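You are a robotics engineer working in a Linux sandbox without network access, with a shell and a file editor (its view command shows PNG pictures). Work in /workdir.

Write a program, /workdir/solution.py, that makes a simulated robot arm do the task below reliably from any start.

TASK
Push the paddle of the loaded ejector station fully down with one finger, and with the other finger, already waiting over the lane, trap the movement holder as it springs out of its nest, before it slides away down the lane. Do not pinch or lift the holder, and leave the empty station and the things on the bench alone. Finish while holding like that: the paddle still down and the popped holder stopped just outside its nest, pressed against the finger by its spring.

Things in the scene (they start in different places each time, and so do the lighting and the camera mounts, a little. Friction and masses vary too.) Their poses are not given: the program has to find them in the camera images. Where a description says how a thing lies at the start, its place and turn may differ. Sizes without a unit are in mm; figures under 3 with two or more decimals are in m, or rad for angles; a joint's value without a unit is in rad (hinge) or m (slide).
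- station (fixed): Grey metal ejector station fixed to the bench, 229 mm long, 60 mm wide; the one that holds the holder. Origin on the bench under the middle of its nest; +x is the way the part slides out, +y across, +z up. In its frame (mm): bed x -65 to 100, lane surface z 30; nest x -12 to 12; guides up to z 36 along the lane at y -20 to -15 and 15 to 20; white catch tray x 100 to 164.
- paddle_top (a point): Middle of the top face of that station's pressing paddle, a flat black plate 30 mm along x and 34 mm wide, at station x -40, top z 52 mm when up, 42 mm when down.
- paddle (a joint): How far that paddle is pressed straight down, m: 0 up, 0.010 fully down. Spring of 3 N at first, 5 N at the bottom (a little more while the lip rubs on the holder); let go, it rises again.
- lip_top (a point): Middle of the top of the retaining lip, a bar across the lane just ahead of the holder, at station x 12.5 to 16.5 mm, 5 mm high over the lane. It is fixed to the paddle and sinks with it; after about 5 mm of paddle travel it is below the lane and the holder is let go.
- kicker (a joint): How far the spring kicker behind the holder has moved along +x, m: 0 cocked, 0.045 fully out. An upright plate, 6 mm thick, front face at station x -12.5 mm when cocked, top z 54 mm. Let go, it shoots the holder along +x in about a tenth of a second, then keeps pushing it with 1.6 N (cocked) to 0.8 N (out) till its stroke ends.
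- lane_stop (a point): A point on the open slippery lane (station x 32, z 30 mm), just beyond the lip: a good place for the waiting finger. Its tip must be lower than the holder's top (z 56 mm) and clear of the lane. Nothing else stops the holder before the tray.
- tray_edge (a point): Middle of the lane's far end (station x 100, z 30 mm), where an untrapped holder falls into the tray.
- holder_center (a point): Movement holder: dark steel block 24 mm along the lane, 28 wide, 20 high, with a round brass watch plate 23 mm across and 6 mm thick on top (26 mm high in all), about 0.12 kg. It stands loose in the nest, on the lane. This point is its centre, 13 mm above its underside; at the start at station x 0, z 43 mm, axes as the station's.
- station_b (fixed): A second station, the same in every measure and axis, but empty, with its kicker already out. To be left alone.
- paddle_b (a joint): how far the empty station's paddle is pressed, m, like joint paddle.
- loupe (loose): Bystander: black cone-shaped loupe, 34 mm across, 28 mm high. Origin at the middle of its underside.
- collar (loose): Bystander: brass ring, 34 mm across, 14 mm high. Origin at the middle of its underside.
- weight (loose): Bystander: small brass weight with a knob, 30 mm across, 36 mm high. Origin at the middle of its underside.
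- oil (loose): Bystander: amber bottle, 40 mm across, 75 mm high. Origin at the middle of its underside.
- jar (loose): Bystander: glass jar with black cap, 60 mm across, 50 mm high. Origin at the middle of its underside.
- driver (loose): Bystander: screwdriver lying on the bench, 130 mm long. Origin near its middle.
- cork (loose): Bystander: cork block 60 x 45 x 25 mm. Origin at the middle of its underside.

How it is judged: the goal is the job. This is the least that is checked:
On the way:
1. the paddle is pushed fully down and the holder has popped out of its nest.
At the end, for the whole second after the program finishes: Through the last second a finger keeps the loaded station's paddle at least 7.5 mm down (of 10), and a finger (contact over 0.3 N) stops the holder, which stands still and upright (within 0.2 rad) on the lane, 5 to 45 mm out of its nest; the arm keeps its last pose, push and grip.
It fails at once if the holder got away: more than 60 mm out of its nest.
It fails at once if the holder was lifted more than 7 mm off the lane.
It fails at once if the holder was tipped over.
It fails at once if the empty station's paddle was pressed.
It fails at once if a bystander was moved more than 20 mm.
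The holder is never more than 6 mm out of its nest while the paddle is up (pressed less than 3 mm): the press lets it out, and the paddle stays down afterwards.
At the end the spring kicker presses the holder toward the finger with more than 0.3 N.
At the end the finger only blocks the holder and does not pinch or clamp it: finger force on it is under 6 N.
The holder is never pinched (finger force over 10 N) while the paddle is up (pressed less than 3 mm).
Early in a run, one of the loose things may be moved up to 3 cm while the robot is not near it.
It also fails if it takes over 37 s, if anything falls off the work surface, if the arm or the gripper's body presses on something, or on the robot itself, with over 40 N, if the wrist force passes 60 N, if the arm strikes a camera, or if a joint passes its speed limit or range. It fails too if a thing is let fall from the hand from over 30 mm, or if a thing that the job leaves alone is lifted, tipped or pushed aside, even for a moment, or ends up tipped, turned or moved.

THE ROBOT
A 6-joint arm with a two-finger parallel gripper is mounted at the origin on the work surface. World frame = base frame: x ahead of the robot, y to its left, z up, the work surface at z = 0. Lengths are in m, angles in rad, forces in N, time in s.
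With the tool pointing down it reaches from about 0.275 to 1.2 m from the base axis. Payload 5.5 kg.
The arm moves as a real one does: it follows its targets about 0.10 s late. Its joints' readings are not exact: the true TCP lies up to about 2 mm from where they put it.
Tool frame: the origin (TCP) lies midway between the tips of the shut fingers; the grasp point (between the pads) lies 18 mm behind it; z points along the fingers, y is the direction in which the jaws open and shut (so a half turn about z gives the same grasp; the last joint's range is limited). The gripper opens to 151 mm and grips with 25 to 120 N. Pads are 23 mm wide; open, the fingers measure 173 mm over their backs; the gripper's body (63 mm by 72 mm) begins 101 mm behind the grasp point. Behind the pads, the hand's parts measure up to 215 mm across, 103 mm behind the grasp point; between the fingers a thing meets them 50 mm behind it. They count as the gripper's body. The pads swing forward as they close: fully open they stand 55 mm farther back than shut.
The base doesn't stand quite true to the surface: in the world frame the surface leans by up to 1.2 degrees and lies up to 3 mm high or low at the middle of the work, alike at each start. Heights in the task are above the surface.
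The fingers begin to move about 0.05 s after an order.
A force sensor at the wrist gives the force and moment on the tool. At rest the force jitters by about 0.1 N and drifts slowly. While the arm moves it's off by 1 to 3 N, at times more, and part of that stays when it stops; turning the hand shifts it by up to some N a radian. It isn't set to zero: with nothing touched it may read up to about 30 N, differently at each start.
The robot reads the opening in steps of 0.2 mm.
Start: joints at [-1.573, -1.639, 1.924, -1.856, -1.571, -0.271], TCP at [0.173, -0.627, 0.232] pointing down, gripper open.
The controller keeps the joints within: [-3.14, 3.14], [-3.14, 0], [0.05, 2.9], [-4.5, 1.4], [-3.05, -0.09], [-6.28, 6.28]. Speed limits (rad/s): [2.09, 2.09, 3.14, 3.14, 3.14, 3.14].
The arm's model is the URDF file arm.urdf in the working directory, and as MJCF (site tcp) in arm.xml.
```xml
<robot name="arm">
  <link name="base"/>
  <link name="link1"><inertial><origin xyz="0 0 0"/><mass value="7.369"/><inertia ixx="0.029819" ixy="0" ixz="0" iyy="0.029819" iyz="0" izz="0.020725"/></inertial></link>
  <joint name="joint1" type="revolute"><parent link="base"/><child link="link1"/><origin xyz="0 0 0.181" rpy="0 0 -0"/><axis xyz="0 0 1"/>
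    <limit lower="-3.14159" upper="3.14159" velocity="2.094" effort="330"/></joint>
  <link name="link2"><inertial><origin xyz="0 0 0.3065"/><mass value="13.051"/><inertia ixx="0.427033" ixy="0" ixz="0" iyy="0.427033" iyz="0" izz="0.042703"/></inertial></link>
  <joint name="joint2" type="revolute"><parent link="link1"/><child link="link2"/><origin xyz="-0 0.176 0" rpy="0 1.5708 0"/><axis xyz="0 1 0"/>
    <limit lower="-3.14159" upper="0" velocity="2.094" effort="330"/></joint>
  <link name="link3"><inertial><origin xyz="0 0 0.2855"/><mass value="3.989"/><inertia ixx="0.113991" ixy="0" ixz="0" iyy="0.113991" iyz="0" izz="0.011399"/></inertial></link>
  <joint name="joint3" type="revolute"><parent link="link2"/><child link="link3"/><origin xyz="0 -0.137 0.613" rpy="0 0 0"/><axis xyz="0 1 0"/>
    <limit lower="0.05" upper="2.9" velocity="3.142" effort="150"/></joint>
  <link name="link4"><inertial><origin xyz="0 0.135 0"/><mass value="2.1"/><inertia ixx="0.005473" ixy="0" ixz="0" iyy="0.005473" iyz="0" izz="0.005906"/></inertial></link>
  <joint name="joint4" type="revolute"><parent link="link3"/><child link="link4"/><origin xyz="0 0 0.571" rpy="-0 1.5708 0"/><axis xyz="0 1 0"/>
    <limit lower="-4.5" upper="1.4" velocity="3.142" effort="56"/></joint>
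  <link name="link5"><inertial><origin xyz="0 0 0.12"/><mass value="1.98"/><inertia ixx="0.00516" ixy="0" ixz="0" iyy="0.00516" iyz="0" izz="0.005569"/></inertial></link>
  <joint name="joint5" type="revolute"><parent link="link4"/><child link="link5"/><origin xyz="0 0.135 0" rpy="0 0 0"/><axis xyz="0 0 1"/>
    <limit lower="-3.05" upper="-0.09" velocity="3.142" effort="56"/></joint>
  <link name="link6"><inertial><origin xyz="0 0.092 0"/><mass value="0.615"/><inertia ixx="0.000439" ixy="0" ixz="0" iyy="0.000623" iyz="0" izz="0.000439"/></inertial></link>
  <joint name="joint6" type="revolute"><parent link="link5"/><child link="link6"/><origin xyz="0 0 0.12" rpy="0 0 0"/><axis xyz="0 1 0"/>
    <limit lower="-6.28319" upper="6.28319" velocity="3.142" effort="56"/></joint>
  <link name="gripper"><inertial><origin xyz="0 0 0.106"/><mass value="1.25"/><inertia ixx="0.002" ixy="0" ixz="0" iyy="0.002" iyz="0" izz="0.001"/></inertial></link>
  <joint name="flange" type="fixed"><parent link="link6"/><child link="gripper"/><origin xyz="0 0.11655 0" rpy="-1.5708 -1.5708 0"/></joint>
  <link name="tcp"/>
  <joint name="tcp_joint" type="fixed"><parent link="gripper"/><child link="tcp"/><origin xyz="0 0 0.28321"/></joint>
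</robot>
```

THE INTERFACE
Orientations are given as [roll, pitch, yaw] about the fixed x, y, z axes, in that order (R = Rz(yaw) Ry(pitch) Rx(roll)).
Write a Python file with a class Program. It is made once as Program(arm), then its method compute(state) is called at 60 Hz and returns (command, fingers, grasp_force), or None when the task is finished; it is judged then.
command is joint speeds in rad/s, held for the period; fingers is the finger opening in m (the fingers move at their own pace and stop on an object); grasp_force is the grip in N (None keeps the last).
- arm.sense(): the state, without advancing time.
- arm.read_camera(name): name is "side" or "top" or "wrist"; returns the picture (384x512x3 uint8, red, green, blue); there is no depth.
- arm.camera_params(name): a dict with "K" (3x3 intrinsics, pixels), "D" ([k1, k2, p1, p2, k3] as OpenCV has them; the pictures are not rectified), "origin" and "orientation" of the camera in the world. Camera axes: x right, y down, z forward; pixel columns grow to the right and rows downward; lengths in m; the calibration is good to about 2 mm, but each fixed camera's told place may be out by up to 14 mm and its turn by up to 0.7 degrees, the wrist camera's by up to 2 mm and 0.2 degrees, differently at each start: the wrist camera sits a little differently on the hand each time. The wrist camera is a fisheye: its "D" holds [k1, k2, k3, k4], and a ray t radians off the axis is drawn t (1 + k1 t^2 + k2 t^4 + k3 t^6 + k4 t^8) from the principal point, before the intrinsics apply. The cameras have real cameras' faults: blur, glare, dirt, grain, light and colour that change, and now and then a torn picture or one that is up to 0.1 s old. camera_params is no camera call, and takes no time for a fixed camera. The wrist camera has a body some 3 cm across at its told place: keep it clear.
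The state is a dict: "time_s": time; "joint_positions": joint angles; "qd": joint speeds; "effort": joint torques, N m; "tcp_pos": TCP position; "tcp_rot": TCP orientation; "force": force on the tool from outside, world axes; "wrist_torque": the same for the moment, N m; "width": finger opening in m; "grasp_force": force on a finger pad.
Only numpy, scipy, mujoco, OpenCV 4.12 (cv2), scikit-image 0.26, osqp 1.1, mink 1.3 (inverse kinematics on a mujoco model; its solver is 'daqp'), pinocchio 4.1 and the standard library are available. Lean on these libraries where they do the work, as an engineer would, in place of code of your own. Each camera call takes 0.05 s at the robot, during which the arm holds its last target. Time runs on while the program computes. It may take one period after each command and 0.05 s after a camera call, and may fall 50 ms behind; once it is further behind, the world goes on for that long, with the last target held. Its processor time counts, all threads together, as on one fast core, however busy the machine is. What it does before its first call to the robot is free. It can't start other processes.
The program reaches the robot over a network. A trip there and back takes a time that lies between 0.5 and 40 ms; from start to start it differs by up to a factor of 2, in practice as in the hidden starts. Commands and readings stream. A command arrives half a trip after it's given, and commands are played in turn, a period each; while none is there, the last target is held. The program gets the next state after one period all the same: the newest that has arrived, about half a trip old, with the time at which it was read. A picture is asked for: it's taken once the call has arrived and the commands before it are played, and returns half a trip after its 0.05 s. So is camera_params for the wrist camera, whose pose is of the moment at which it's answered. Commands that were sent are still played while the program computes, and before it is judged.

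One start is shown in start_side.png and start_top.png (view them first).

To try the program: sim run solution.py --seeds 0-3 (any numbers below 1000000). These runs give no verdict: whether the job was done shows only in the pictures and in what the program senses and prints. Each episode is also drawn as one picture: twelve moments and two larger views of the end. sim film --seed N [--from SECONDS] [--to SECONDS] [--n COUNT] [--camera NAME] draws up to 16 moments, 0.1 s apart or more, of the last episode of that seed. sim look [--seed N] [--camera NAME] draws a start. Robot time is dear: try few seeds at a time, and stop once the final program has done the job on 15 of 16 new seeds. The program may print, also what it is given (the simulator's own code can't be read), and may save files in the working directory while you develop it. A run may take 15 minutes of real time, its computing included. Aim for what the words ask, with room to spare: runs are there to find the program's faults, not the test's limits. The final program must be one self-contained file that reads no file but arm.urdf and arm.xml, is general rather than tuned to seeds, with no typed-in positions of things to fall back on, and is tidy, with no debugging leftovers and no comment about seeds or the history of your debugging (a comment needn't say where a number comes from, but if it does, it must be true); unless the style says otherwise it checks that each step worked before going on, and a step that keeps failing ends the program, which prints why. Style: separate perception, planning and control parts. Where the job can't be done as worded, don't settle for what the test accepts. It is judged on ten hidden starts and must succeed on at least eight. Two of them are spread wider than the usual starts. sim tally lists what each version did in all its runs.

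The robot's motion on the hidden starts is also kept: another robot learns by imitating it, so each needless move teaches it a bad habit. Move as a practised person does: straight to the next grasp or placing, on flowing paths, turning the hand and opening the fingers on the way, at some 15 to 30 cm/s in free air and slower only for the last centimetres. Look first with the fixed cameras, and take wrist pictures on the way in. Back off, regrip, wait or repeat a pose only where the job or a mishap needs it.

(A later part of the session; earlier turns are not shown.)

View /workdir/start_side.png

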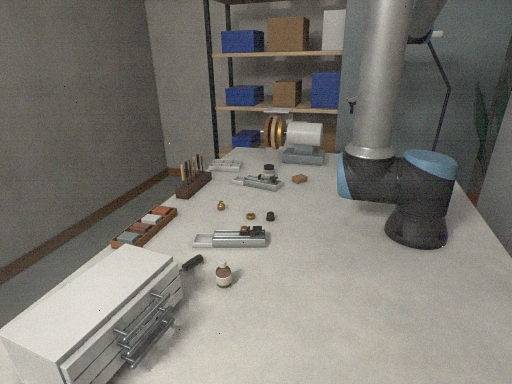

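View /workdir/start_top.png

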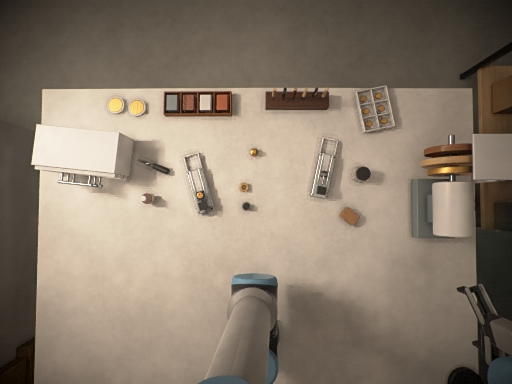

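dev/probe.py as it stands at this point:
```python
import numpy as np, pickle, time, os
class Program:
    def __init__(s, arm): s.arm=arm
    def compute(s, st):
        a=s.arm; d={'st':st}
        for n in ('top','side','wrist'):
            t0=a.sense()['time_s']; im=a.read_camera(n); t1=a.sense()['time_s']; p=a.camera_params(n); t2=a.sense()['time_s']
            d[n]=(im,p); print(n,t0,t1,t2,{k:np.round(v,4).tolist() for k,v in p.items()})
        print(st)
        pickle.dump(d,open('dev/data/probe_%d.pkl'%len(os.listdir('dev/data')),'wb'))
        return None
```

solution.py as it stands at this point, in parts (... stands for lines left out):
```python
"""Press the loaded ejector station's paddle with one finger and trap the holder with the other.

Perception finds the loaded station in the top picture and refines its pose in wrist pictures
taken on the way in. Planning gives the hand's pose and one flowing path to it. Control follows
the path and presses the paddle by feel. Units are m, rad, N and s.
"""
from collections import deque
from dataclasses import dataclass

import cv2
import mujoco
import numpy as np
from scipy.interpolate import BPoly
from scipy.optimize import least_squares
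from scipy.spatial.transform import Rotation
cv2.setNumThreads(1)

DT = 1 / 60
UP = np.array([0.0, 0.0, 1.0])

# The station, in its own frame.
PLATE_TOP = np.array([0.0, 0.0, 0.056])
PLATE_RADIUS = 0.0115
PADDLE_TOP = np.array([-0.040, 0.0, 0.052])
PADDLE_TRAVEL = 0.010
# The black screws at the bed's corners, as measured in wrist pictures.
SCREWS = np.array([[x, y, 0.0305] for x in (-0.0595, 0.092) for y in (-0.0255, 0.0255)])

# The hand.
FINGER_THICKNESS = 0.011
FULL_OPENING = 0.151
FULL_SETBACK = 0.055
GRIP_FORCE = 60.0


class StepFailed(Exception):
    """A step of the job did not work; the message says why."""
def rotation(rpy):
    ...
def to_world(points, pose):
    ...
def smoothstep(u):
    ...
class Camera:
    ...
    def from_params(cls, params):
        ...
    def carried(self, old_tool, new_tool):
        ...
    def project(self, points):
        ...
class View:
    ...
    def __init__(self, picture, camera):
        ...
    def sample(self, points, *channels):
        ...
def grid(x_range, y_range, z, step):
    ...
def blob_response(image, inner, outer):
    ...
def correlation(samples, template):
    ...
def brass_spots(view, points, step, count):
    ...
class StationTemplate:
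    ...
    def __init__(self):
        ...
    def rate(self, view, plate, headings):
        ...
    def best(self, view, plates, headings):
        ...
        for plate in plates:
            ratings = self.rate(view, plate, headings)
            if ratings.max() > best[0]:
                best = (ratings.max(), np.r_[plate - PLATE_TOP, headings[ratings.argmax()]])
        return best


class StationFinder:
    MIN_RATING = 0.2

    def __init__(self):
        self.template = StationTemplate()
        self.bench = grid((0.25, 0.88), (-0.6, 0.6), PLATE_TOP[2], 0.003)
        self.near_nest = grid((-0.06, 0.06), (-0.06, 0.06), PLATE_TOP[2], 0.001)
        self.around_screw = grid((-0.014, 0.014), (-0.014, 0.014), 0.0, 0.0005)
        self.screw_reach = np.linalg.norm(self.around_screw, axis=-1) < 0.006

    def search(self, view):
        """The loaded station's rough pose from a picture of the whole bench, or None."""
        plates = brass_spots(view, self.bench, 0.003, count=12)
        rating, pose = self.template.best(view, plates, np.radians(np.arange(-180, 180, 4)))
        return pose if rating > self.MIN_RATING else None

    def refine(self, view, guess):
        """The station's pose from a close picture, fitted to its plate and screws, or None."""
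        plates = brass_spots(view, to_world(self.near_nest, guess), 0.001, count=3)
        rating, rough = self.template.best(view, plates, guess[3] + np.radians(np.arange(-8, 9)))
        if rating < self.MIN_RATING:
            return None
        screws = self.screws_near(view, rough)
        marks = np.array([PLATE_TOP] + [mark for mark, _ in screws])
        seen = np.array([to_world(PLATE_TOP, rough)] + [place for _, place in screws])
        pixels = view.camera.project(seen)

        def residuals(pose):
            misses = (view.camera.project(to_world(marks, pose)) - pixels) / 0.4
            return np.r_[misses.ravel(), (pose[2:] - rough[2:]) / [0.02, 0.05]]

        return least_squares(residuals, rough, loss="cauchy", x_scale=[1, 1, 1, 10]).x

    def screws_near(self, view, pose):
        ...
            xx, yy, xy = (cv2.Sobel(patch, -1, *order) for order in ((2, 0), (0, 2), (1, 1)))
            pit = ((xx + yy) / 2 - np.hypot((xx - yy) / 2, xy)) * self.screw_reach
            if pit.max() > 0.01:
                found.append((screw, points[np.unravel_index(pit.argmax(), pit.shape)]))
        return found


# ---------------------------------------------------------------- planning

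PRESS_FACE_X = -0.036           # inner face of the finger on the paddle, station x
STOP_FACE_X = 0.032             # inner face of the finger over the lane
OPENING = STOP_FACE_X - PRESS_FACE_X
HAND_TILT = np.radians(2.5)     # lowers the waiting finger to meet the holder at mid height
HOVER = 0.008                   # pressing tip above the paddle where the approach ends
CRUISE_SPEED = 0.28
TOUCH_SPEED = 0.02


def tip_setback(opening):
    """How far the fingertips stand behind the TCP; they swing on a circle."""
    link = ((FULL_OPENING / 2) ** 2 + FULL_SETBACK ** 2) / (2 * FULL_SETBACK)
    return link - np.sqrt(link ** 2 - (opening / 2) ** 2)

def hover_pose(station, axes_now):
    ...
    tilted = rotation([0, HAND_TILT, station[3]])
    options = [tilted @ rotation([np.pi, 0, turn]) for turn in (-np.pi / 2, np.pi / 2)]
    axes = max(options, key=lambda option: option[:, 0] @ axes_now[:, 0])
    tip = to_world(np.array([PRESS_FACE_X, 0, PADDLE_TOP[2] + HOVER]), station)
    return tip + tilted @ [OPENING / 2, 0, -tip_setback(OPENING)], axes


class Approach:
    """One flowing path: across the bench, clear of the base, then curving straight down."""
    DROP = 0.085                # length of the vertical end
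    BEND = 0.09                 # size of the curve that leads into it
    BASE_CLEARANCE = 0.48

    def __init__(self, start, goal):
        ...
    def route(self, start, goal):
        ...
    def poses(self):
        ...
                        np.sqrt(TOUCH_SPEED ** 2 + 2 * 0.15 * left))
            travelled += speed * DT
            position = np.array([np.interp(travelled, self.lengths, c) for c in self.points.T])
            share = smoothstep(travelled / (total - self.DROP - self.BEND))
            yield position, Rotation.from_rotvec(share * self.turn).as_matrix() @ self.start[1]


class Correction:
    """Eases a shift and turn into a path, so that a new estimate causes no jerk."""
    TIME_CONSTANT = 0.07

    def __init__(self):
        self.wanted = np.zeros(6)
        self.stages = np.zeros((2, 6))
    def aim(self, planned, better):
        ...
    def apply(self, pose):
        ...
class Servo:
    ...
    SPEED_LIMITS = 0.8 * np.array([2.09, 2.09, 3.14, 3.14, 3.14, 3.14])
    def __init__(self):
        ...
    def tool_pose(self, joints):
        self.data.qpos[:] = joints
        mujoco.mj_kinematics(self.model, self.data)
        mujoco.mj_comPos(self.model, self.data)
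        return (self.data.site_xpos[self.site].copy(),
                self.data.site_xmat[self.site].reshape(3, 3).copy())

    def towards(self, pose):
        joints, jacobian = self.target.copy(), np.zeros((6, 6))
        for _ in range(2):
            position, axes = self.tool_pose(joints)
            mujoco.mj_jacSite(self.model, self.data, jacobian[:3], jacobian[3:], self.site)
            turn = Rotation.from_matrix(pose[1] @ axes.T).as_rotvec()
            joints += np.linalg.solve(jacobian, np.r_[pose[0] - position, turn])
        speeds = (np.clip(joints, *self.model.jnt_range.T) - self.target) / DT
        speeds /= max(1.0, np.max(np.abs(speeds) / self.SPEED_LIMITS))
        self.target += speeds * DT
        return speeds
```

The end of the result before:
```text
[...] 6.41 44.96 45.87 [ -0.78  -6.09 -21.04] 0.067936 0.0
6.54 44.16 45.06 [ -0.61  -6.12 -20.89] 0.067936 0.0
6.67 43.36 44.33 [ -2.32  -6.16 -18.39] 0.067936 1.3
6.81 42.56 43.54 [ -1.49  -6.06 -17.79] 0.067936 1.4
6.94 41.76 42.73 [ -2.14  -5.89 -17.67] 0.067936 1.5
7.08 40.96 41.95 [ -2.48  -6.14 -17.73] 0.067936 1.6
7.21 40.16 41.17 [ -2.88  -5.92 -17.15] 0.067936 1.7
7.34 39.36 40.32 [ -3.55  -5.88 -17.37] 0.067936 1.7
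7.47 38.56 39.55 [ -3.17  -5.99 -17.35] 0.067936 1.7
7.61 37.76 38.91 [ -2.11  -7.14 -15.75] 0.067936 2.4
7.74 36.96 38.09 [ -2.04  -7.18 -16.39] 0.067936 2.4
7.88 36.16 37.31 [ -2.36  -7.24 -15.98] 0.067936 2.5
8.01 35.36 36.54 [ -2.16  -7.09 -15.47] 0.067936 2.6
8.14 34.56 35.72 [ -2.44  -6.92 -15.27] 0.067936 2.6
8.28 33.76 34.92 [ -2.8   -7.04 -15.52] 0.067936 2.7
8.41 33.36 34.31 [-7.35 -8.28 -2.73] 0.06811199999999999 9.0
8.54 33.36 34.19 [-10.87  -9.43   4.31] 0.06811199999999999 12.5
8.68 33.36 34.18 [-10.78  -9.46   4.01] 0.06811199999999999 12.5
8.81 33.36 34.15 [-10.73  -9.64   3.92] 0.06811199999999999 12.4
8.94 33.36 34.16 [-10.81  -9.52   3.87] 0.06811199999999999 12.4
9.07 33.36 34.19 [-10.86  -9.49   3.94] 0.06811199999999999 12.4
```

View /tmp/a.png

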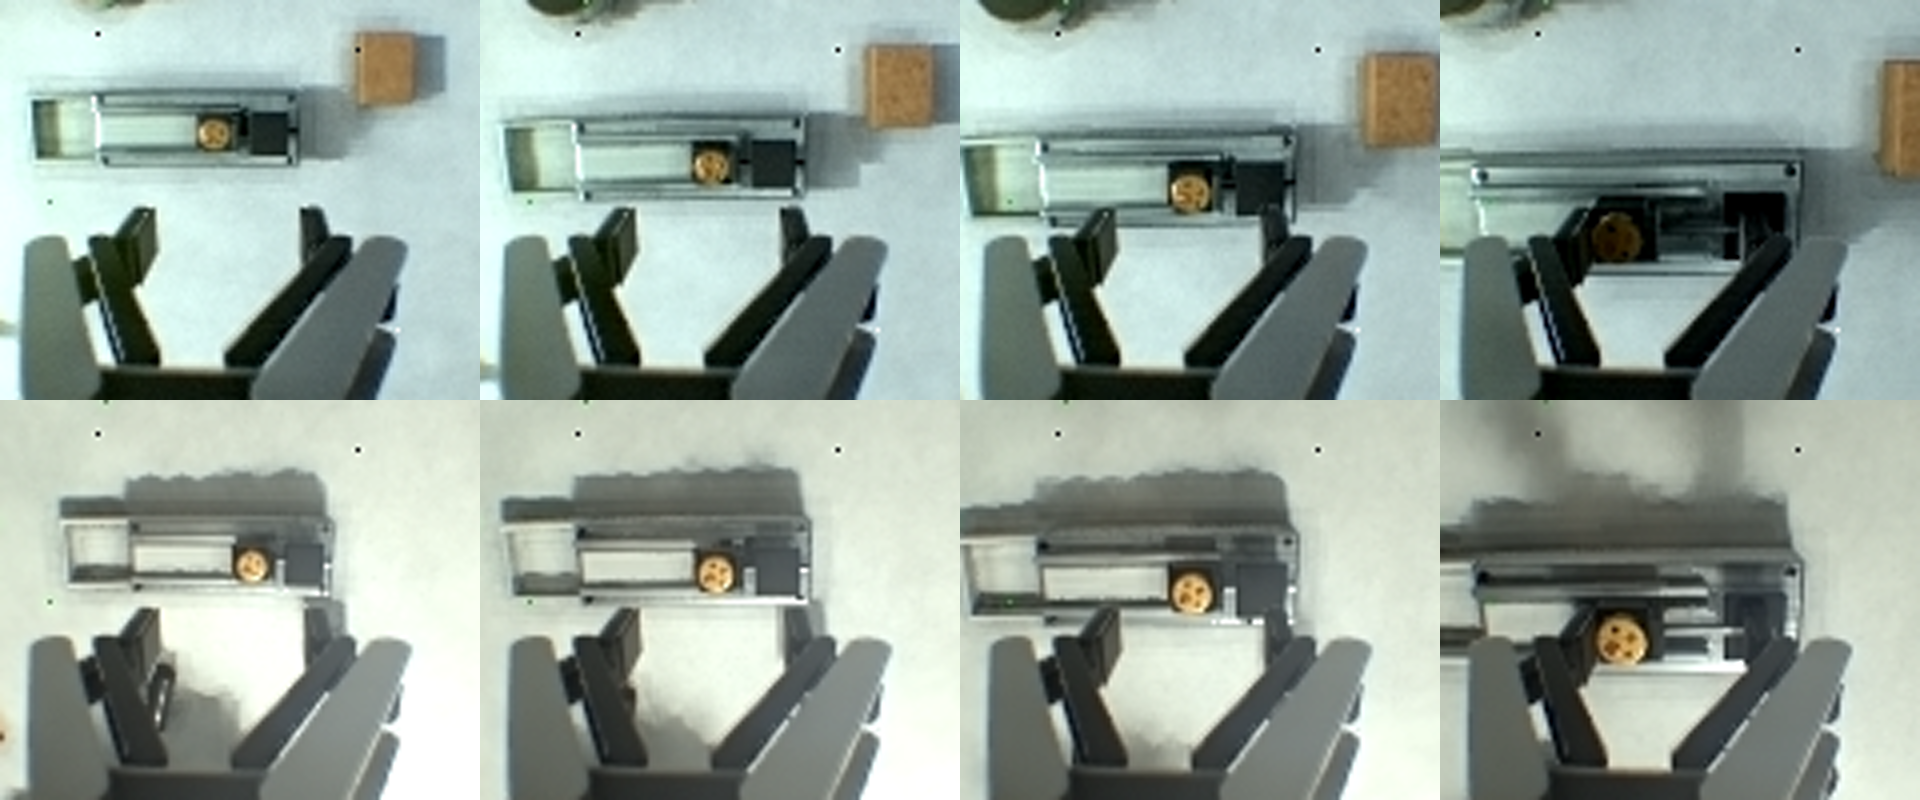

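```bash
cd /workdir; python - <<'E'
s=open('solution.py').read()
s=s.replace("from collections import deque\n","")
# ---- perception
a=s.index("class StationFinder:"); b=s.index("    def refine(")
s=s[:a]+'''class StationFinder:
    GOOD_RATING = 0.4
    MIN_RATING = 0.18

    def __init__(self):
        self.template = StationTemplate()
        self.bench = grid((0.25, 0.88), (-0.6, 0.6), PLATE_TOP[2], 0.003)
        self.near_nest = grid((-0.06, 0.06), (-0.06, 0.06), PLATE_TOP[2], 0.001)
        self.along_lane = grid((-0.03, 0.13), (-0.025, 0.025), PLATE_TOP[2], 0.001)
        self.around_screw = grid((-0.014, 0.014), (-0.014, 0.014), 0.0, 0.0005)
        self.screw_reach = np.linalg.norm(self.around_screw, axis=-1) < 0.006

    def search(self, view):
        """The rating and rough pose of the loaded station in a picture of the whole bench."""
        plates = brass_spots(view, self.bench, 0.003, count=16)
        return self.template.best(view, plates, np.radians(np.arange(-180, 180, 4)))

'''+s[b:]
a=s.index("\n\n# ---------------------------------------------------------------- planning")
s=s[:a]+'''
    def holder_travel(self, view, station):
        """How far the holder stands out of its nest, or None if it does not show."""
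        plates = brass_spots(view, to_world(self.along_lane, station), 0.001, count=1)
        if len(plates) == 0:
            return None
        return (plates[0] - station[:3]) @ rotation([0, 0, station[3]])[:, 0]


class StationEstimate:
    """The newest station pose; confirmed once two wrist pictures agree on it."""
    TOLERANCE = np.array([0.004, 0.004, 0.006, np.radians(3)])

    def __init__(self, rough):
        self.pose = rough
        self.sightings = []
        self.confirmed = False

    def add(self, sighting):
        if sighting is None:
            return
        agreeing = [old for old in self.sightings if np.all(abs(old - sighting) < self.TOLERANCE)]
        self.sightings.append(sighting)
        self.confirmed = bool(agreeing)
        self.pose = (2 * sighting + agreeing[-1]) / 3 if agreeing else sighting
'''+s[a:]
# ---- planning
s=s.replace("HOVER = 0.008                   # pressing tip above the paddle where the approach ends\nCRUISE_SPEED = 0.28\nTOUCH_SPEED = 0.02\n",
"""HOVER = 0.006                   # pressing tip above the paddle where the approach ends
DROP = 0.085                    # length of the approach's vertical end
BEND = 0.09                     # size of the curve that leads into it
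BASE_CLEARANCE = 0.48
CRUISE_SPEED = 0.28
TOUCH_SPEED = 0.018
""")
a=s.index("class Approach:"); b=s.index("class Correction:")
s=s[:a]+'''def approach_route(start, goal):
    """Points of one flowing line: across the bench, clear of the base, curving straight down."""
    top = goal + DROP * UP
    corner = top + BEND * UP
    middle = (start + corner) / 2
    middle[:2] *= max(1.0, BASE_CLEARANCE / np.linalg.norm(middle[:2]))
    lead_in = corner + BEND * (middle - corner) / np.linalg.norm(middle - corner)
    pieces = ([start, middle, lead_in], [lead_in, corner, top], [top, goal])
    u = np.linspace(0, 1, 200)
    return np.vstack([BPoly(np.array(piece)[:, None], [0, 1])(u) for piece in pieces])


class Path:
    """Travels along points while turning the hand, easing off to the touch speed at the end."""
    ACCELERATION = 0.6
    EASING = 0.15

    def __init__(self, points, start_axes, goal_axes):
        self.points, self.start_axes = points, start_axes
        self.goal = (points[-1], goal_axes)
        self.lengths = np.r_[0, np.cumsum(np.linalg.norm(np.diff(points, axis=0), axis=1))]
        self.turn = Rotation.from_matrix(goal_axes @ start_axes.T).as_rotvec()
        self.turn_length = max(self.lengths[-1] - DROP - BEND, self.lengths[-1] / 2)
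        self.travelled = self.speed = 0.0

    @property
    def left(self):
        return self.lengths[-1] - self.travelled

    def step(self, brake=False):
        """The tool pose one period further on."""
        wanted = min(CRUISE_SPEED, np.sqrt(TOUCH_SPEED ** 2 + 2 * self.EASING * max(self.left, 0)))
        change = self.ACCELERATION * DT
        self.speed = np.clip(0.0 if brake else wanted, self.speed - change, self.speed + change)
        self.travelled += self.speed * DT
        position = np.array([np.interp(self.travelled, self.lengths, c) for c in self.points.T])
        share = smoothstep(self.travelled / self.turn_length)
        return position, Rotation.from_rotvec(share * self.turn).as_matrix() @ self.start_axes


'''+s[b:]
# ---- control
s=s.replace('''    def towards(self, pose):
''','''    @property
    def pose(self):
        return self.tool_pose(self.target)

    def lower(self, speed):
        position, axes = self.pose
        return self.towards((position - speed * DT * UP, axes))

    def towards(self, pose):
''')
s+='''

class Program:
    """The job, step by step. Steps that move are generators of one joint-speed command a period."""
    LOOK_DISTANCES = (0.135, 0.078, 0.05)   # path left at each wrist picture, as far as needed
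    PICTURE_TIME = 0.05
    TOUCH_LOAD = 1.0
    BOTTOM_LOAD = 8.0                       # more than the paddle's spring and the kicker give
    HOLD_LOAD = 10.0
    BLOCKED_LOAD = 16.0
    WRIST_LIMIT = 30.0
    CREEP_SPEED = 0.002
    LOAD_GAIN = 1.2e-4                      # m/s of correction for each N of error

    def __init__(self, arm):
        self.arm = arm
        self.servo = Servo()
        self.finder = StationFinder()
        self.state = self.free_force = self.wrist_mount = None
        self.commands = self.job()

    def compute(self, state):
        self.state = state
        try:
            return next(self.commands), OPENING, GRIP_FORCE
        except StopIteration:
            return None
        except StepFailed as failure:
            print(f"Failed: {failure}")
            return None

    def job(self):
        self.servo.target = np.array(self.state["joint_positions"], dtype=float)
        self.free_force = np.array(self.state["force"])
        start = self.servo.pose
        self.wrist_mount = (Camera.from_params(self.arm.camera_params("wrist")), start)
        station = self.find_station()
        goal = hover_pose(station, start[1])
        path = Path(approach_route(start[0], goal[0]), start[1], goal[1])
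        for retry in (False, True):
            if retry:
                print("Missed the paddle; rising to look again.")
                path = yield from self.rise_over(station)
            station = yield from self.approach(path, station)
            depth = yield from self.press()
            if depth > 0.003:
                break
        else:
            raise StepFailed("the finger did not get the paddle to move")
        load = yield from self.settle()
        travel = self.check_result(station, depth, load)
        print(f"Done: paddle {depth * 1000:.1f} mm down with {load:.1f} N on the pads, "
              f"holder stopped {travel * 1000:.0f} mm out of its nest.")

    # Sensing

    @property
    def load(self):
        """The force on both pads together; the robot reports their mean."""
        return 2 * self.state["grasp_force"]

    @property
    def height(self):
        return self.state["tcp_pos"][2]

    def overloaded(self):
        return np.linalg.norm(self.state["force"] - self.free_force) > self.WRIST_LIMIT

    def wrist_view(self):
        """A wrist picture, with the camera where the moving arm had it at that moment."""
        before = self.arm.sense()
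        picture = self.arm.read_camera("wrist")
        after = self.arm.sense()
        share = self.PICTURE_TIME / max(after["time_s"] - before["time_s"], self.PICTURE_TIME)
        joints = share * before["joint_positions"] + (1 - share) * after["joint_positions"]
        camera, tool = self.wrist_mount
        return View(picture, camera.carried(tool, self.servo.tool_pose(joints)))

    # Steps

    def find_station(self):
        best_rating, best_pose = 0.0, None
        for name in ("top", "top", "side", "top"):
            view = View(self.arm.read_camera(name), Camera.from_params(self.arm.camera_params(name)))
            rating, pose = self.finder.search(view)
            if rating > best_rating:
                best_rating, best_pose = rating, pose
            if best_rating > self.finder.GOOD_RATING:
                break
        if best_rating < self.finder.MIN_RATING:
            raise StepFailed("no loaded station shows in the fixed cameras")
        return best_pose

    def approach(self, path, station):
        """Follows the path to just above the paddle, corrected by wrist pictures on the way."""
        estimate, correction = StationEstimate(station), Correction()
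        distances, spare_pictures = list(self.LOOK_DISTANCES), 5
        while path.left > 0 and self.load < self.TOUCH_LOAD:
            if self.overloaded():
                raise StepFailed("the hand ran into something on the way")
            unsure = not estimate.confirmed and not distances
            yield self.servo.towards(correction.apply(path.step(brake=unsure)))
            if estimate.confirmed:
                continue
            if distances and path.left < distances[0]:
                distances.pop(0)
            elif unsure and path.speed == 0:
                if spare_pictures == 0:
                    raise StepFailed("the wrist pictures do not confirm the station's pose")
                spare_pictures -= 1
            else:
                continue
            estimate.add(self.finder.refine(self.wrist_view(), estimate.pose))
            correction.aim(path.goal, hover_pose(estimate.pose, path.goal[1]))
        return estimate.pose

    def press(self):
        """Feels for the paddle and pushes it to its stop. Returns how far it went down."""
        lowest = self.servo.pose[0][2] - HOVER - 0.008
        while self.load < self.TOUCH_LOAD:
            if self.servo.pose[0][2] < lowest or self.overloaded():
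                return 0.0
            yield self.servo.lower(TOUCH_SPEED)
        touch, was_blocked = self.height, False
        while True:
            depth = touch - self.height
            blocked = self.load > self.BLOCKED_LOAD
            bottomed = depth > 0.85 * PADDLE_TRAVEL and self.load > self.BOTTOM_LOAD
            # One high reading alone can be the holder striking the waiting finger.
            if (bottomed or (blocked and was_blocked) or self.overloaded()
                    or depth > 1.3 * PADDLE_TRAVEL):
                return depth
            was_blocked = blocked
            to_stop = max(self.servo.pose[0][2] - (touch - 0.96 * PADDLE_TRAVEL), 0.0)
            yield self.servo.lower(min(TOUCH_SPEED, np.sqrt(self.CREEP_SPEED ** 2 + 0.2 * to_stop)))

    def settle(self):
        """Evens the push out to a light, steady load, and returns that load."""
        steady = 0
        for _ in range(int(2 / DT)):
            error = self.HOLD_LOAD - self.load
            steady = steady + 1 if abs(error) < 1.5 else 0
            if steady * DT > 0.15:
                break
            yield self.servo.lower(self.LOAD_GAIN * error)
        return self.load

    def rise_over(self, station):
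        """Lifts the hand straight up, and returns the path back down to the paddle."""
        position, axes = self.servo.pose
        for u in np.linspace(0, 1, int(1 / DT)):
            lift = self.LOOK_DISTANCES[0] * u * (2 - u)
            yield self.servo.towards((position + lift * UP, axes))
        goal = hover_pose(station, axes)
        return Path(np.array([self.servo.pose[0], goal[0]]), axes, goal[1])

    def check_result(self, station, depth, load):
        """Confirms the paddle by feel and the holder by sight. Returns the holder's travel."""
        if depth < 0.85 * PADDLE_TRAVEL or load < self.BOTTOM_LOAD:
            raise StepFailed(f"the paddle is not on its stop: {depth * 1000:.1f} mm, {load:.1f} N")
        at_finger = STOP_FACE_X - HOLDER_LENGTH / 2
        for _ in range(3):
            travel = self.finder.holder_travel(self.wrist_view(), station)
            if travel is not None and abs(travel - at_finger) < 0.008:
                return travel
        raise StepFailed("the paddle is down, but the holder does not show at the waiting finger")
'''
s=s.replace("PLATE_RADIUS = 0.0115\n","PLATE_RADIUS = 0.0115\nHOLDER_LENGTH = 0.024\n").replace("FINGER_THICKNESS = 0.011\n","")
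open('solution.py','w').write(s)
E
cat > dev/te.py <<'E'
import sys,pickle; sys.path.insert(0,'.')
from solution import *
F=StationFinder(); sv=Servo()
for k in (0,1):
    D=pickle.load(open(f'dev/data/probe_{k}.pkl','rb'))
    for n in ('top','side'): print(n,F.search(View(D[n][0],Camera.from_params(D[n][1]))))
    D=pickle.load(open(f'dev/data/exp_{k}.pkl','rb')); wc=Camera(**D['wc'])
    im,s0,s1,p=D['w'][1]; r=F.refine(View(im,wc.carried(D['start'],sv.tool_pose(s1['joint_positions']-.05*s1['qd']))),D['g'])
    print(F.holder_travel(View(D['end'][0],wc.carried(D['start'],sv.tool_pose(D['end'][1]['joint_positions']))),r))
E
python dev/te.py
cat > dev/logged.py <<'E'
exec(open('solution.py').read())
import pickle,os
Base=Program
class Program(Base):
    def __init__(s,arm):
        super().__init__(arm); s.log=[]; s.views=[]
        f=s.finder; ref=f.refine; se=f.search
        def refine(v,g):
            r=ref(v,g)
            print('  look',None if r is None else (np.round(r*1000,1).tolist(),f.template.rate(v,to_world(PLATE_TOP,r),[r[3]]).round(2),len(f.screws_near(v,r)))); return r
        def search(v):
            r=se(v); print('  top',round(r[0],2),np.round(r[1]*1000)); return r
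        f.refine=refine; f.search=search
        rc=arm.read_camera
    def wrist_view(s):
        pics=[]; arm=s.arm
        class A:
            sense=staticmethod(arm.sense)
            @staticmethod
            def read_camera(n): pics.append(arm.read_camera(n)); return pics[-1]
        s.arm=A; v=super().wrist_view(); s.arm=arm; s.views.append((pics[0],vars(v.camera))); return v
    def compute(s,st):
        r=super().compute(st); s.log.append((st,s.servo.pose[0]))
        if r is None:
            t=[l[0] for l in s.log if l[0]['grasp_force']>.5]
            if t: print('  touch t %.2f z %.1f end t %.2f peak load %.1f'%(t[0]['time_s'],t[0]['tcp_pos'][2]*1e3,st['time_s'],max(2*x['grasp_force'] for x in t)))
            pickle.dump({'log':s.log,'views':s.views},open('dev/data/run_%d.pkl'%len([f for f in os.listdir('dev/data') if 'run' in f]),'wb'))
        return r
E
sim run dev/logged.py --seeds 8-11
```

```text
top (np.float64(0.5757333686192135), array([ 0.556     , -0.111     ,  0.        ,  0.06981317]))
side (np.float64(0.3203136879043979), array([ 0.559     , -0.111     ,  0.        ,  0.06981317]))
0.021000000000000022
top (np.float64(0.6152941652258337), array([ 0.526     ,  0.261     ,  0.        , -0.34906585]))
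side (np.float64(0.33531147190904564), array([ 0.523     ,  0.276     ,  0.        , -0.34906585]))
0.02000000000000003
seed 8: ran (8.97 s, 0.07 s of it while the program computed)
  peaks (forces smoothed over 0.04 s; joint_speed as a share of its limit): {'wrist_N': 14.04, 'joint_speed': 0.34}
  printed:
      top 0.49 [430. 315.   0. 209.]
      look ([427.8, 318.3, 4.7, 258.7], array([0.56]), 4)
      look ([427.3, 319.3, 3.5, 258.9], array([0.61]), 4)
    Done: paddle 10.1 mm down with 11.0 N on the pads, holder stopped 21 mm out of its nest.
      touch t 5.92 z 46.4 end t 7.56 peak load 13.5
seed 9: ran (7.6 s, 0.07 s of it while the program computed)
  peaks (forces smoothed over 0.04 s; joint_speed as a share of its limit): {'wrist_N': 14.0, 'joint_speed': 0.27}
  printed:
      top 0.53 [ 556. -111.    0.  209.]
      look ([543.8, -117.5, 0.2, 242.9], array([0.54]), 4)
      look ([544.3, -116.4, 0.3, 246.5], array([0.56]), 3)
    Done: paddle 9.9 mm down with 11.0 N on the pads, holder stopped 19 mm out of its nest.
      touch t 4.72 z 42.0 end t 6.19 peak load 13.0
seed 10: ran (8.19 s, 0.07 s of it while the program computed)
  peaks (forces smoothed over 0.04 s; joint_speed as a share of its limit): {'wrist_N': 13.11, 'joint_speed': 0.3}
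  printed:
      top 0.65 [ 514.  147.    0. -349.]
      look ([515.5, 143.7, 1.5, -314.9], array([0.55]), 4)
      look ([515.2, 143.9, -0.4, -315.1], array([0.61]), 4)
    Done: paddle 10.0 mm down with 11.1 N on the pads, holder stopped 22 mm out of its nest.
      touch t 5.30 z 44.0 end t 6.80 peak load 12.5
seed 11: ran (8.54 s, 0.14 s of it while the program computed)
  peaks (forces smoothed over 0.04 s; joint_speed as a share of its limit): {'wrist_N': 13.24, 'joint_speed': 0.31}
  printed:
      top 0.64 [ 493.  273.    0. -419.]
      look ([508.0, 273.9, -1.5, -428.2], array([0.61]), 4)
      look ([506.7, 273.5, 1.8, -425.0], array([0.51]), 4)
    Done: paddle 9.9 mm down with 11.0 N on the pads, holder stopped 20 mm out of its nest.
      touch t 5.79 z 44.6 end t 7.14 peak load 26.3
seed 8 drawn, picture: /workdir/pics/film_10_8.png
seed 9 drawn, picture: /workdir/pics/film_10_9.png
seed 10 drawn, picture: /workdir/pics/film_10_10.png
seed 11 drawn, picture: /workdir/pics/film_10_11.png
4 run
```

```bash
cd /workdir; cat > dev/show.py <<'E'
import pickle,numpy as np,cv2,sys
np.set_printoptions(precision=1,suppress=True,linewidth=250)
o=[]
for k in map(int,sys.argv[1:]):
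  D=pickle.load(open(f'dev/data/run_{k}.pkl','rb'))
  o.append(np.hstack([cv2.resize(w[0][140:240,180:310,::-1],None,fx=3.5,fy=3.5,interpolation=cv2.INTER_CUBIC) for w in (D['views'][0],D['views'][-2],D['views'][-1])]))
  t=[l[0] for l in D['log'] if l[0]['grasp_force']>.5]; z=t[0]['tcp_pos'][2]
  print(' '.join(f"{(z-s['tcp_pos'][2])*1e3:.1f}:{2*s['grasp_force']:.1f}" for s in t)); print()
cv2.imwrite('/tmp/a.png',np.vstack(o))
E
python dev/show.py 0 1 2 3
```

View /tmp/a.png

View /workdir/pics/film_10_8.png

```text
0.0:2.9 0.3:2.8 0.5:2.8 0.9:2.8 1.1:2.9 1.4:3.0 1.7:3.0 2.0:3.1 2.3:3.1 2.6:3.2 2.9:3.3 3.2:3.3 3.6:3.4 3.8:3.4 4.2:3.5 4.5:3.6 4.8:3.6 5.0:3.5 5.4:3.6 5.7:3.6 5.9:3.7 6.2:3.7 6.5:4.0 6.7:3.8 7.0:3.9 7.3:4.2 7.5:5.2 7.8:5.2 8.1:5.4 8.3:5.3 8.5:5.4 8.7:5.4 8.8:5.5 9.0:5.5 9.1:5.5 9.2:5.5 9.3:5.4 9.4:5.4 9.4:5.4 9.5:5.4 9.5:5.4 9.5:5.4 9.5:5.4 9.5:5.4 9.6:5.4 9.7:5.4 9.7:5.4 9.7:5.4 9.8:5.4 9.8:5.4 9.8:5.4 9.9:5.4 9.9:5.4 9.9:5.5 10.0:5.5 10.0:5.5 10.0:6.5 10.0:7.5 10.0:8.5 10.1:9.3 10.1:10.0 10.1:10.8 10.1:11.5 10.1:12.0 10.1:12.2 10.1:12.4 10.1:12.5 10.1:12.5 10.1:12.4 10.1:12.4 10.2:12.3 10.1:12.2 10.2:12.2 10.1:12.1 10.1:12.0 10.1:11.9 10.1:11.8 10.1:11.8 10.1:11.7 10.1:11.6 10.1:11.6 10.1:11.5 10.1:11.4 10.1:11.4 10.1:11.3 10.1:11.3 10.1:11.2 10.1:11.2 10.1:11.2 10.1:11.1 10.1:11.1

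0.0:2.7 0.3:2.8 0.6:2.8 0.9:2.9 1.2:3.0 1.5:3.0 1.7:3.1 2.0:3.1 2.4:3.2 2.7:3.3 2.9:3.3 3.2:3.4 3.6:3.4 3.8:3.5 4.2:3.6 4.4:3.6 4.7:3.7 5.0:3.5 5.4:3.6 5.7:3.6 5.9:3.7 6.2:4.0 6.4:3.8 6.7:9.1 7.0:5.6 7.3:5.3 7.6:5.4 7.9:5.5 8.1:5.5 8.3:5.6 8.6:5.6 8.8:5.6 8.9:5.7 9.1:5.7 9.1:5.7 9.3:5.7 9.3:5.7 9.4:5.7 9.5:5.7 9.4:5.7 9.5:5.6 9.6:5.6 9.6:5.6 9.6:5.6 9.7:5.7 9.7:5.7 9.7:5.7 9.8:5.7 9.8:5.7 9.8:5.7 9.9:6.8 9.9:7.7 9.9:8.5 10.0:9.3 9.9:10.0 10.0:10.6 10.0:11.3 10.0:12.0 10.0:12.5 10.0:12.8 10.0:12.9 10.0:13.0 10.0:13.0 10.0:12.9 10.0:12.8 10.0:12.7 10.0:12.6 10.0:12.5 10.0:12.4 10.0:12.3 10.0:12.2 10.0:12.1 10.0:12.0 10.0:11.9 10.0:11.8 10.0:11.8 10.0:11.7 9.9:11.6 9.9:11.5 9.9:11.5 10.0:11.4 10.0:11.4 10.0:11.3 9.9:11.3 9.9:11.2 10.0:11.2 9.9:11.1 10.0:11.1 10.0:11.0

0.0:2.7 0.3:2.8 0.6:2.9 0.8:2.9 1.1:3.0 1.4:3.0 1.7:3.1 2.0:3.1 2.3:3.2 2.6:3.3 2.9:3.3 3.2:3.4 3.5:3.4 3.8:3.5 4.1:3.6 4.4:3.6 4.7:3.7 5.0:3.5 5.4:3.6 5.6:3.6 5.9:26.3 6.1:3.7 6.4:3.8 6.7:4.2 7.0:5.1 7.3:5.2 7.5:5.3 7.8:5.3 8.1:5.4 8.3:5.4 8.6:5.5 8.8:5.5 8.9:5.5 9.1:5.6 9.2:5.6 9.3:5.6 9.4:5.6 9.4:5.5 9.5:5.5 9.5:5.5 9.5:5.5 9.6:5.5 9.6:5.5 9.6:5.5 9.7:5.5 9.7:5.5 9.7:5.5 9.8:5.5 9.9:6.3 9.8:7.4 9.9:8.2 9.9:8.9 9.9:9.6 9.9:10.3 9.9:11.0 10.0:11.6 9.9:11.9 10.0:12.1 9.9:12.3 10.0:12.2 9.9:12.2 9.9:12.2 9.9:12.1 10.0:12.1 9.9:12.0 10.0:11.9 10.0:11.8 9.9:11.8 10.0:11.7 10.0:11.6 10.0:11.6 9.9:11.5 9.9:11.4 9.9:11.4 9.9:11.3 10.0:11.3 9.9:11.2 9.9:11.2 9.9:11.1 9.9:11.1 9.9:11.1 10.0:11.0

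0.0:2.8 0.3:2.7 0.5:2.8 0.8:2.8 1.1:2.9 1.4:3.0 1.7:3.0 2.0:3.1 2.3:3.1 2.5:3.2 2.9:3.3 3.2:3.3 3.5:3.4 3.8:3.4 4.1:3.5 4.4:3.5 4.7:3.6 5.0:3.5 5.3:3.6 5.6:3.6 5.9:3.7 6.2:12.8 6.4:3.7 6.6:3.8 6.9:3.9 7.2:4.8 7.5:5.4 7.8:5.4 8.1:5.4 8.3:5.5 8.5:5.5 8.7:5.5 8.9:5.6 9.0:5.6 9.1:5.6 9.2:5.6 9.3:5.6 9.4:5.6 9.4:5.6 9.5:5.6 9.5:5.5 9.5:5.5 9.6:5.5 9.6:5.5 9.7:5.5 9.7:5.5 9.7:5.5 9.7:5.5 9.8:5.6 9.8:5.6 9.9:5.6 9.9:5.6 9.9:5.6 9.9:5.6 10.0:5.9 10.0:7.1 10.0:8.0 10.1:8.8 10.1:9.6 10.1:10.3 10.1:11.0 10.1:11.8 10.1:12.5 10.1:13.0 10.2:13.3 10.1:13.4 10.1:13.5 10.1:13.4 10.1:13.4 10.1:13.3 10.1:13.2 10.2:13.1 10.1:13.0 10.1:12.9 10.1:12.7 10.1:12.6 10.1:12.5 10.1:12.4 10.1:12.3 10.1:12.2 10.1:12.1 10.1:12.0 10.1:12.0 10.1:11.9 10.1:11.8 10.1:11.7 10.1:11.7 10.1:11.6 10.1:11.6 10.1:11.5 10.1:11.4 10.1:11.4 10.1:11.3 10.1:11.3 10.1:11.2 10.1:11.2 10.1:11.1 10.1:11.1 10.1:11.0
```

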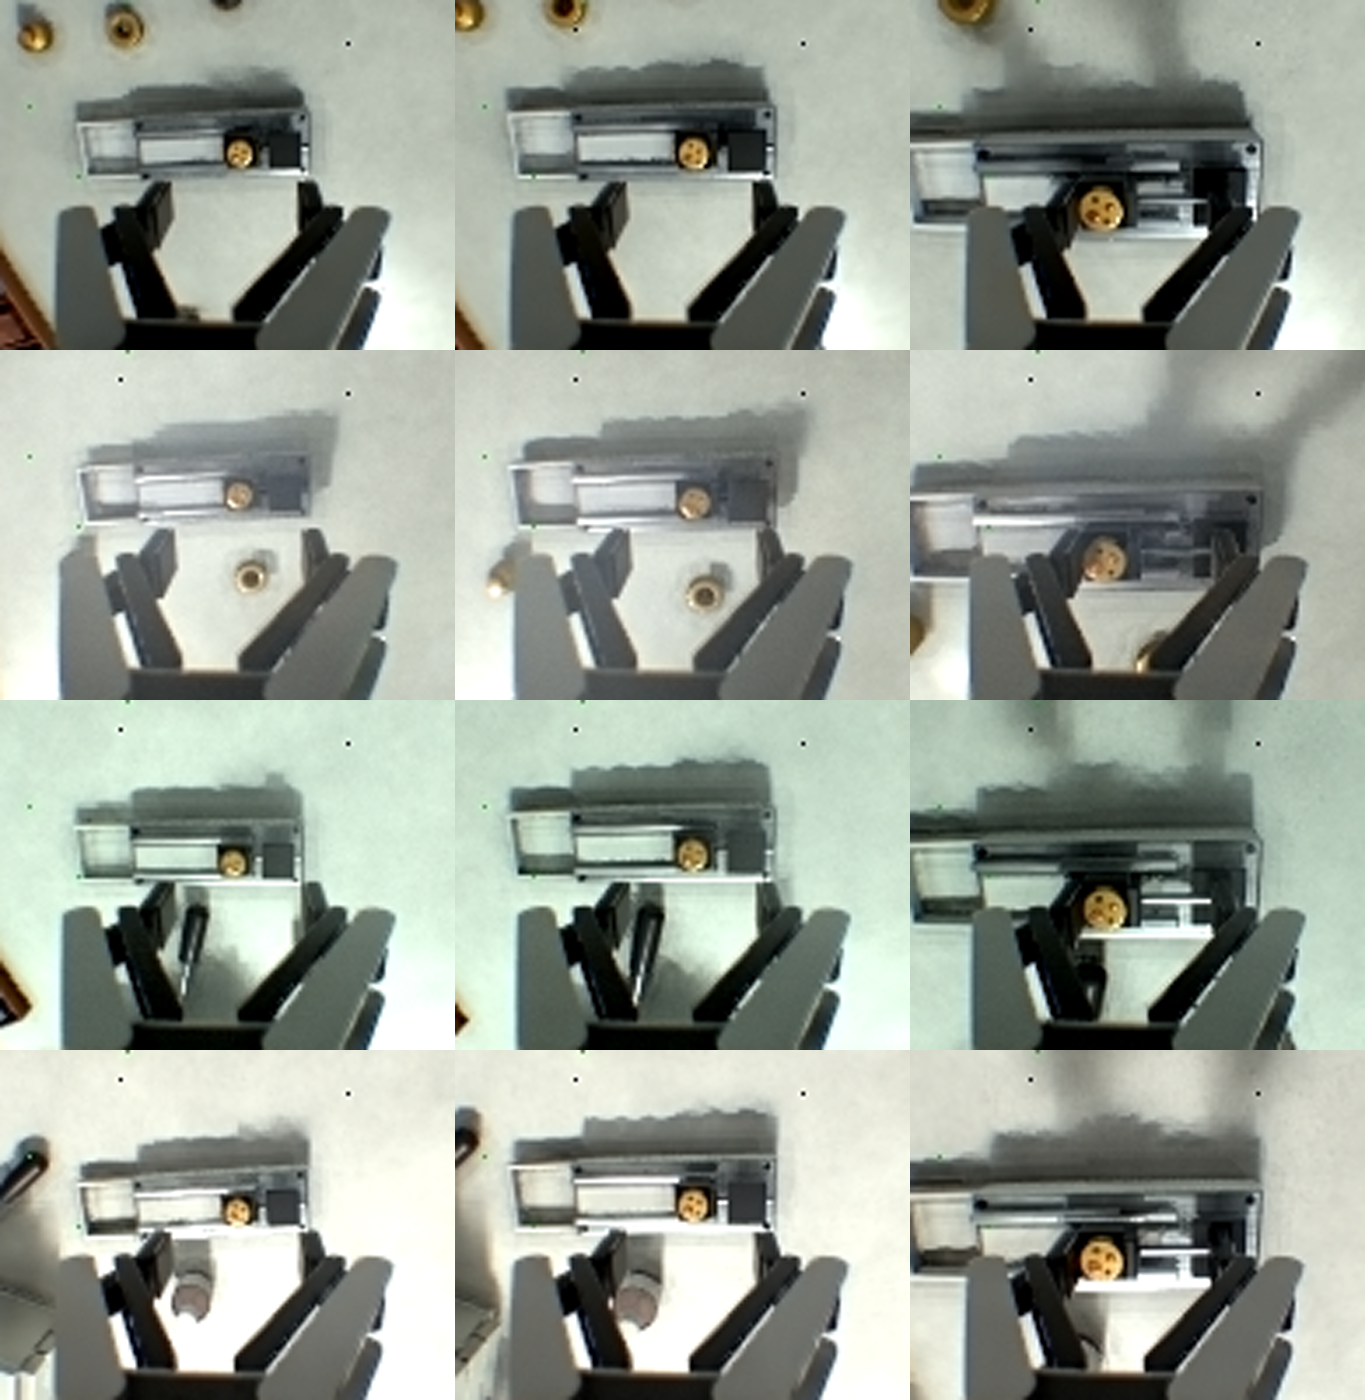

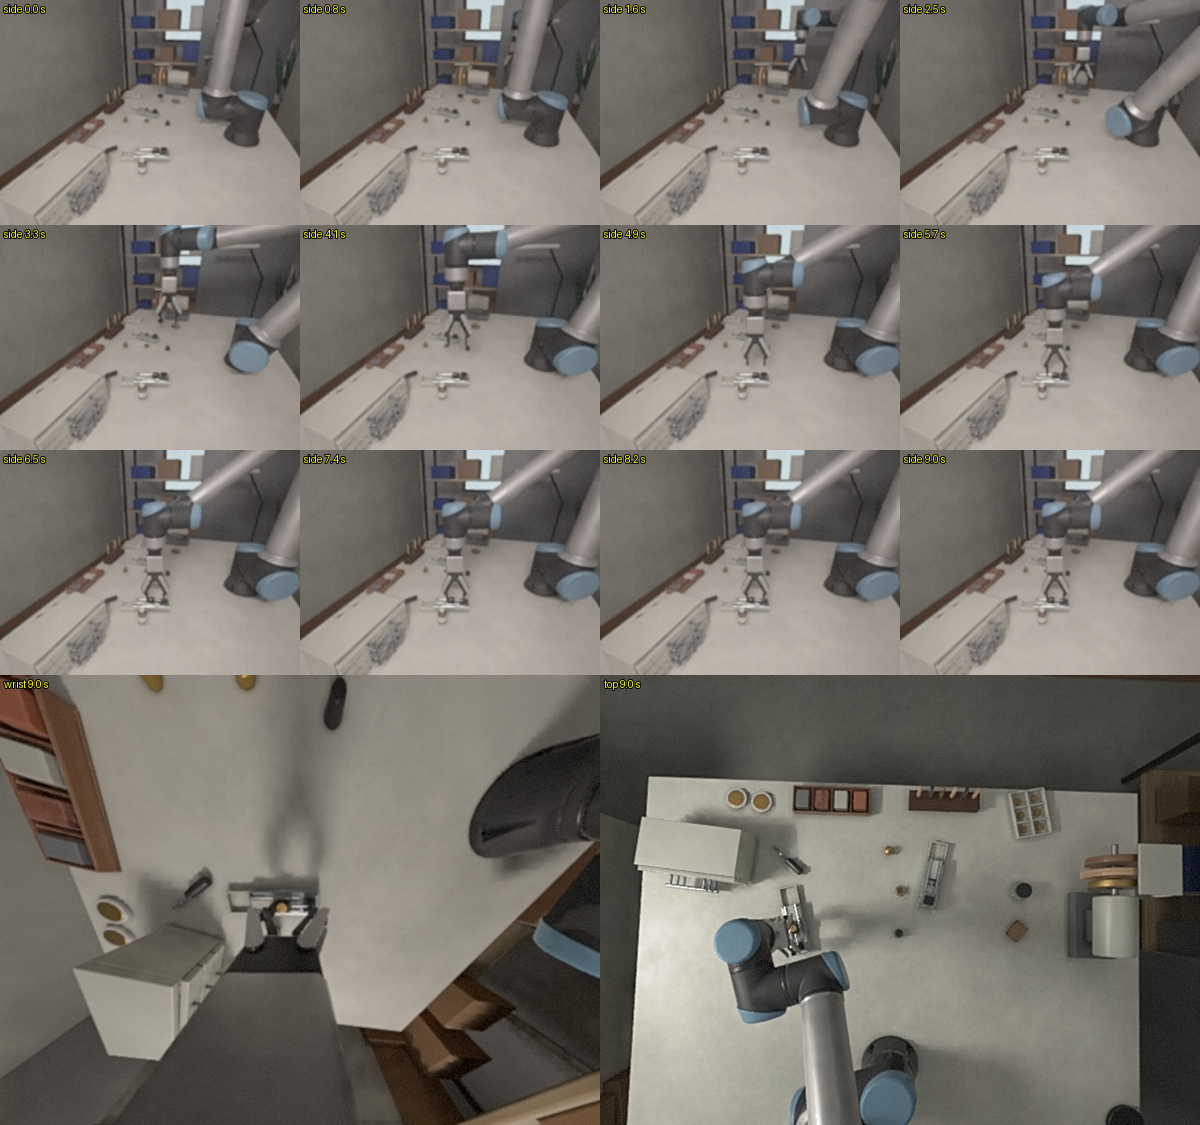

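```bash
cd /workdir; python - <<'E'
s=open('solution.py').read()
def rep(a,b):
    global s
    assert s.count(a)==1,a
    s=s.replace(a,b)
rep('''    def overloaded(self):
        return np.linalg.norm(self.state["force"] - self.free_force) > self.WRIST_LIMIT
''','''    @property
    def blocked(self):
        """Whether a high force has lasted longer than the holder's knock on the finger does."""
        return self.state["time_s"] - self.last_free_time > self.KNOCK_TIME

    def watch_forces(self):
        wrist = np.linalg.norm(self.state["force"] - self.free_force)
        if wrist < self.BLOCKED_WRIST_FORCE and self.load < self.BLOCKED_LOAD:
            self.last_free_time = self.state["time_s"]
''')
rep("    WRIST_LIMIT = 30.0\n","    BLOCKED_WRIST_FORCE = 25.0\n    KNOCK_TIME = 0.04\n")
rep('''        self.state = self.free_force = self.wrist_mount = None
''','''        self.state = self.free_force = self.last_free_time = self.wrist_mount = None
''')
rep('''        self.state = state
        try:''','''        self.state = state
        if self.free_force is None:
            self.free_force = np.array(state["force"])
        self.watch_forces()
        try:''')
rep('''        self.free_force = np.array(self.state["force"])
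''','')
rep("if self.overloaded():\n                raise","if self.blocked:\n                raise")
rep("lowest or self.overloaded()","lowest or self.blocked")
rep("touch, was_blocked = self.height, False","touch = self.height")
rep("            blocked = self.load > self.BLOCKED_LOAD\n","")
rep('''            # One high reading alone can be the holder striking the waiting finger.
            if (bottomed or (blocked and was_blocked) or self.overloaded()
                    or depth > 1.3 * PADDLE_TRAVEL):
                return depth
            was_blocked = blocked
''','''            if bottomed or self.blocked or depth > 1.3 * PADDLE_TRAVEL:
                return depth
''')
rep('''            yield self.servo.lower(min(TOUCH_SPEED, np.sqrt(self.CREEP_SPEED ** 2 + 0.2 * to_stop)))
''','''            easing = np.sqrt(self.CREEP_SPEED ** 2 + 2 * self.PRESS_EASING * to_stop)
            yield self.servo.lower(min(TOUCH_SPEED, easing))
''')
rep("    CREEP_SPEED = 0.002\n","    CREEP_SPEED = 0.002\n    PRESS_EASING = 0.1\n")
rep("* u * (2 - u)","* smoothstep(u)")
rep('''            view = View(self.arm.read_camera(name), Camera.from_params(self.arm.camera_params(name)))
            rating, pose = self.finder.search(view)
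''','''            camera = Camera.from_params(self.arm.camera_params(name))
            rating, pose = self.finder.search(View(self.arm.read_camera(name), camera))
''')
open('solution.py','w').write(s)
E
cat > dev/fault.py <<'E'
exec(open('dev/logged.py').read())
B2=Program
class Program(B2):
    def __init__(s,arm):
        super().__init__(arm); ref=s.finder.refine; s.n=0
        def refine(v,g):
            s.n+=1; r=ref(v,g)
            if s.n<=2: return None
            if s.n<=4: r=r.copy(); r[:2]+=.022*np.array([np.cos(r[3]),np.sin(r[3])])
            return r
        s.finder.refine=refine
E
sim run dev/fault.py --seeds 20
```

```text
seed 20: ran (10.69 s)
  peaks (forces smoothed over 0.04 s; joint_speed as a share of its limit): {'wrist_N': 55.89, 'joint_speed': 0.28}
  printed:
      top 0.57 [ 475. -141.    0.   70.]
      look ([477.2, -130.3, 1.8, 19.8], array([0.62]), 3)
      look ([477.1, -130.9, 1.2, 27.8], array([0.61]), 4)
      look ([476.9, -129.8, 1.4, 17.7], array([0.54]), 4)
      look ([476.4, -130.3, 3.0, 18.6], array([0.53]), 4)
    Missed the paddle; rising to look again.
      look ([476.9, -130.6, 1.4, 19.9], array([0.7]), 4)
      look ([477.2, -129.8, -1.2, 19.4], array([0.64]), 4)
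    Done: paddle 10.0 mm down with 11.0 N on the pads, holder stopped 21 mm out of its nest.
      touch t 4.74 z 45.0 end t 9.28 peak load 57.8
seed 20 drawn, picture: /workdir/pics/film_11_20.png
1 run
```

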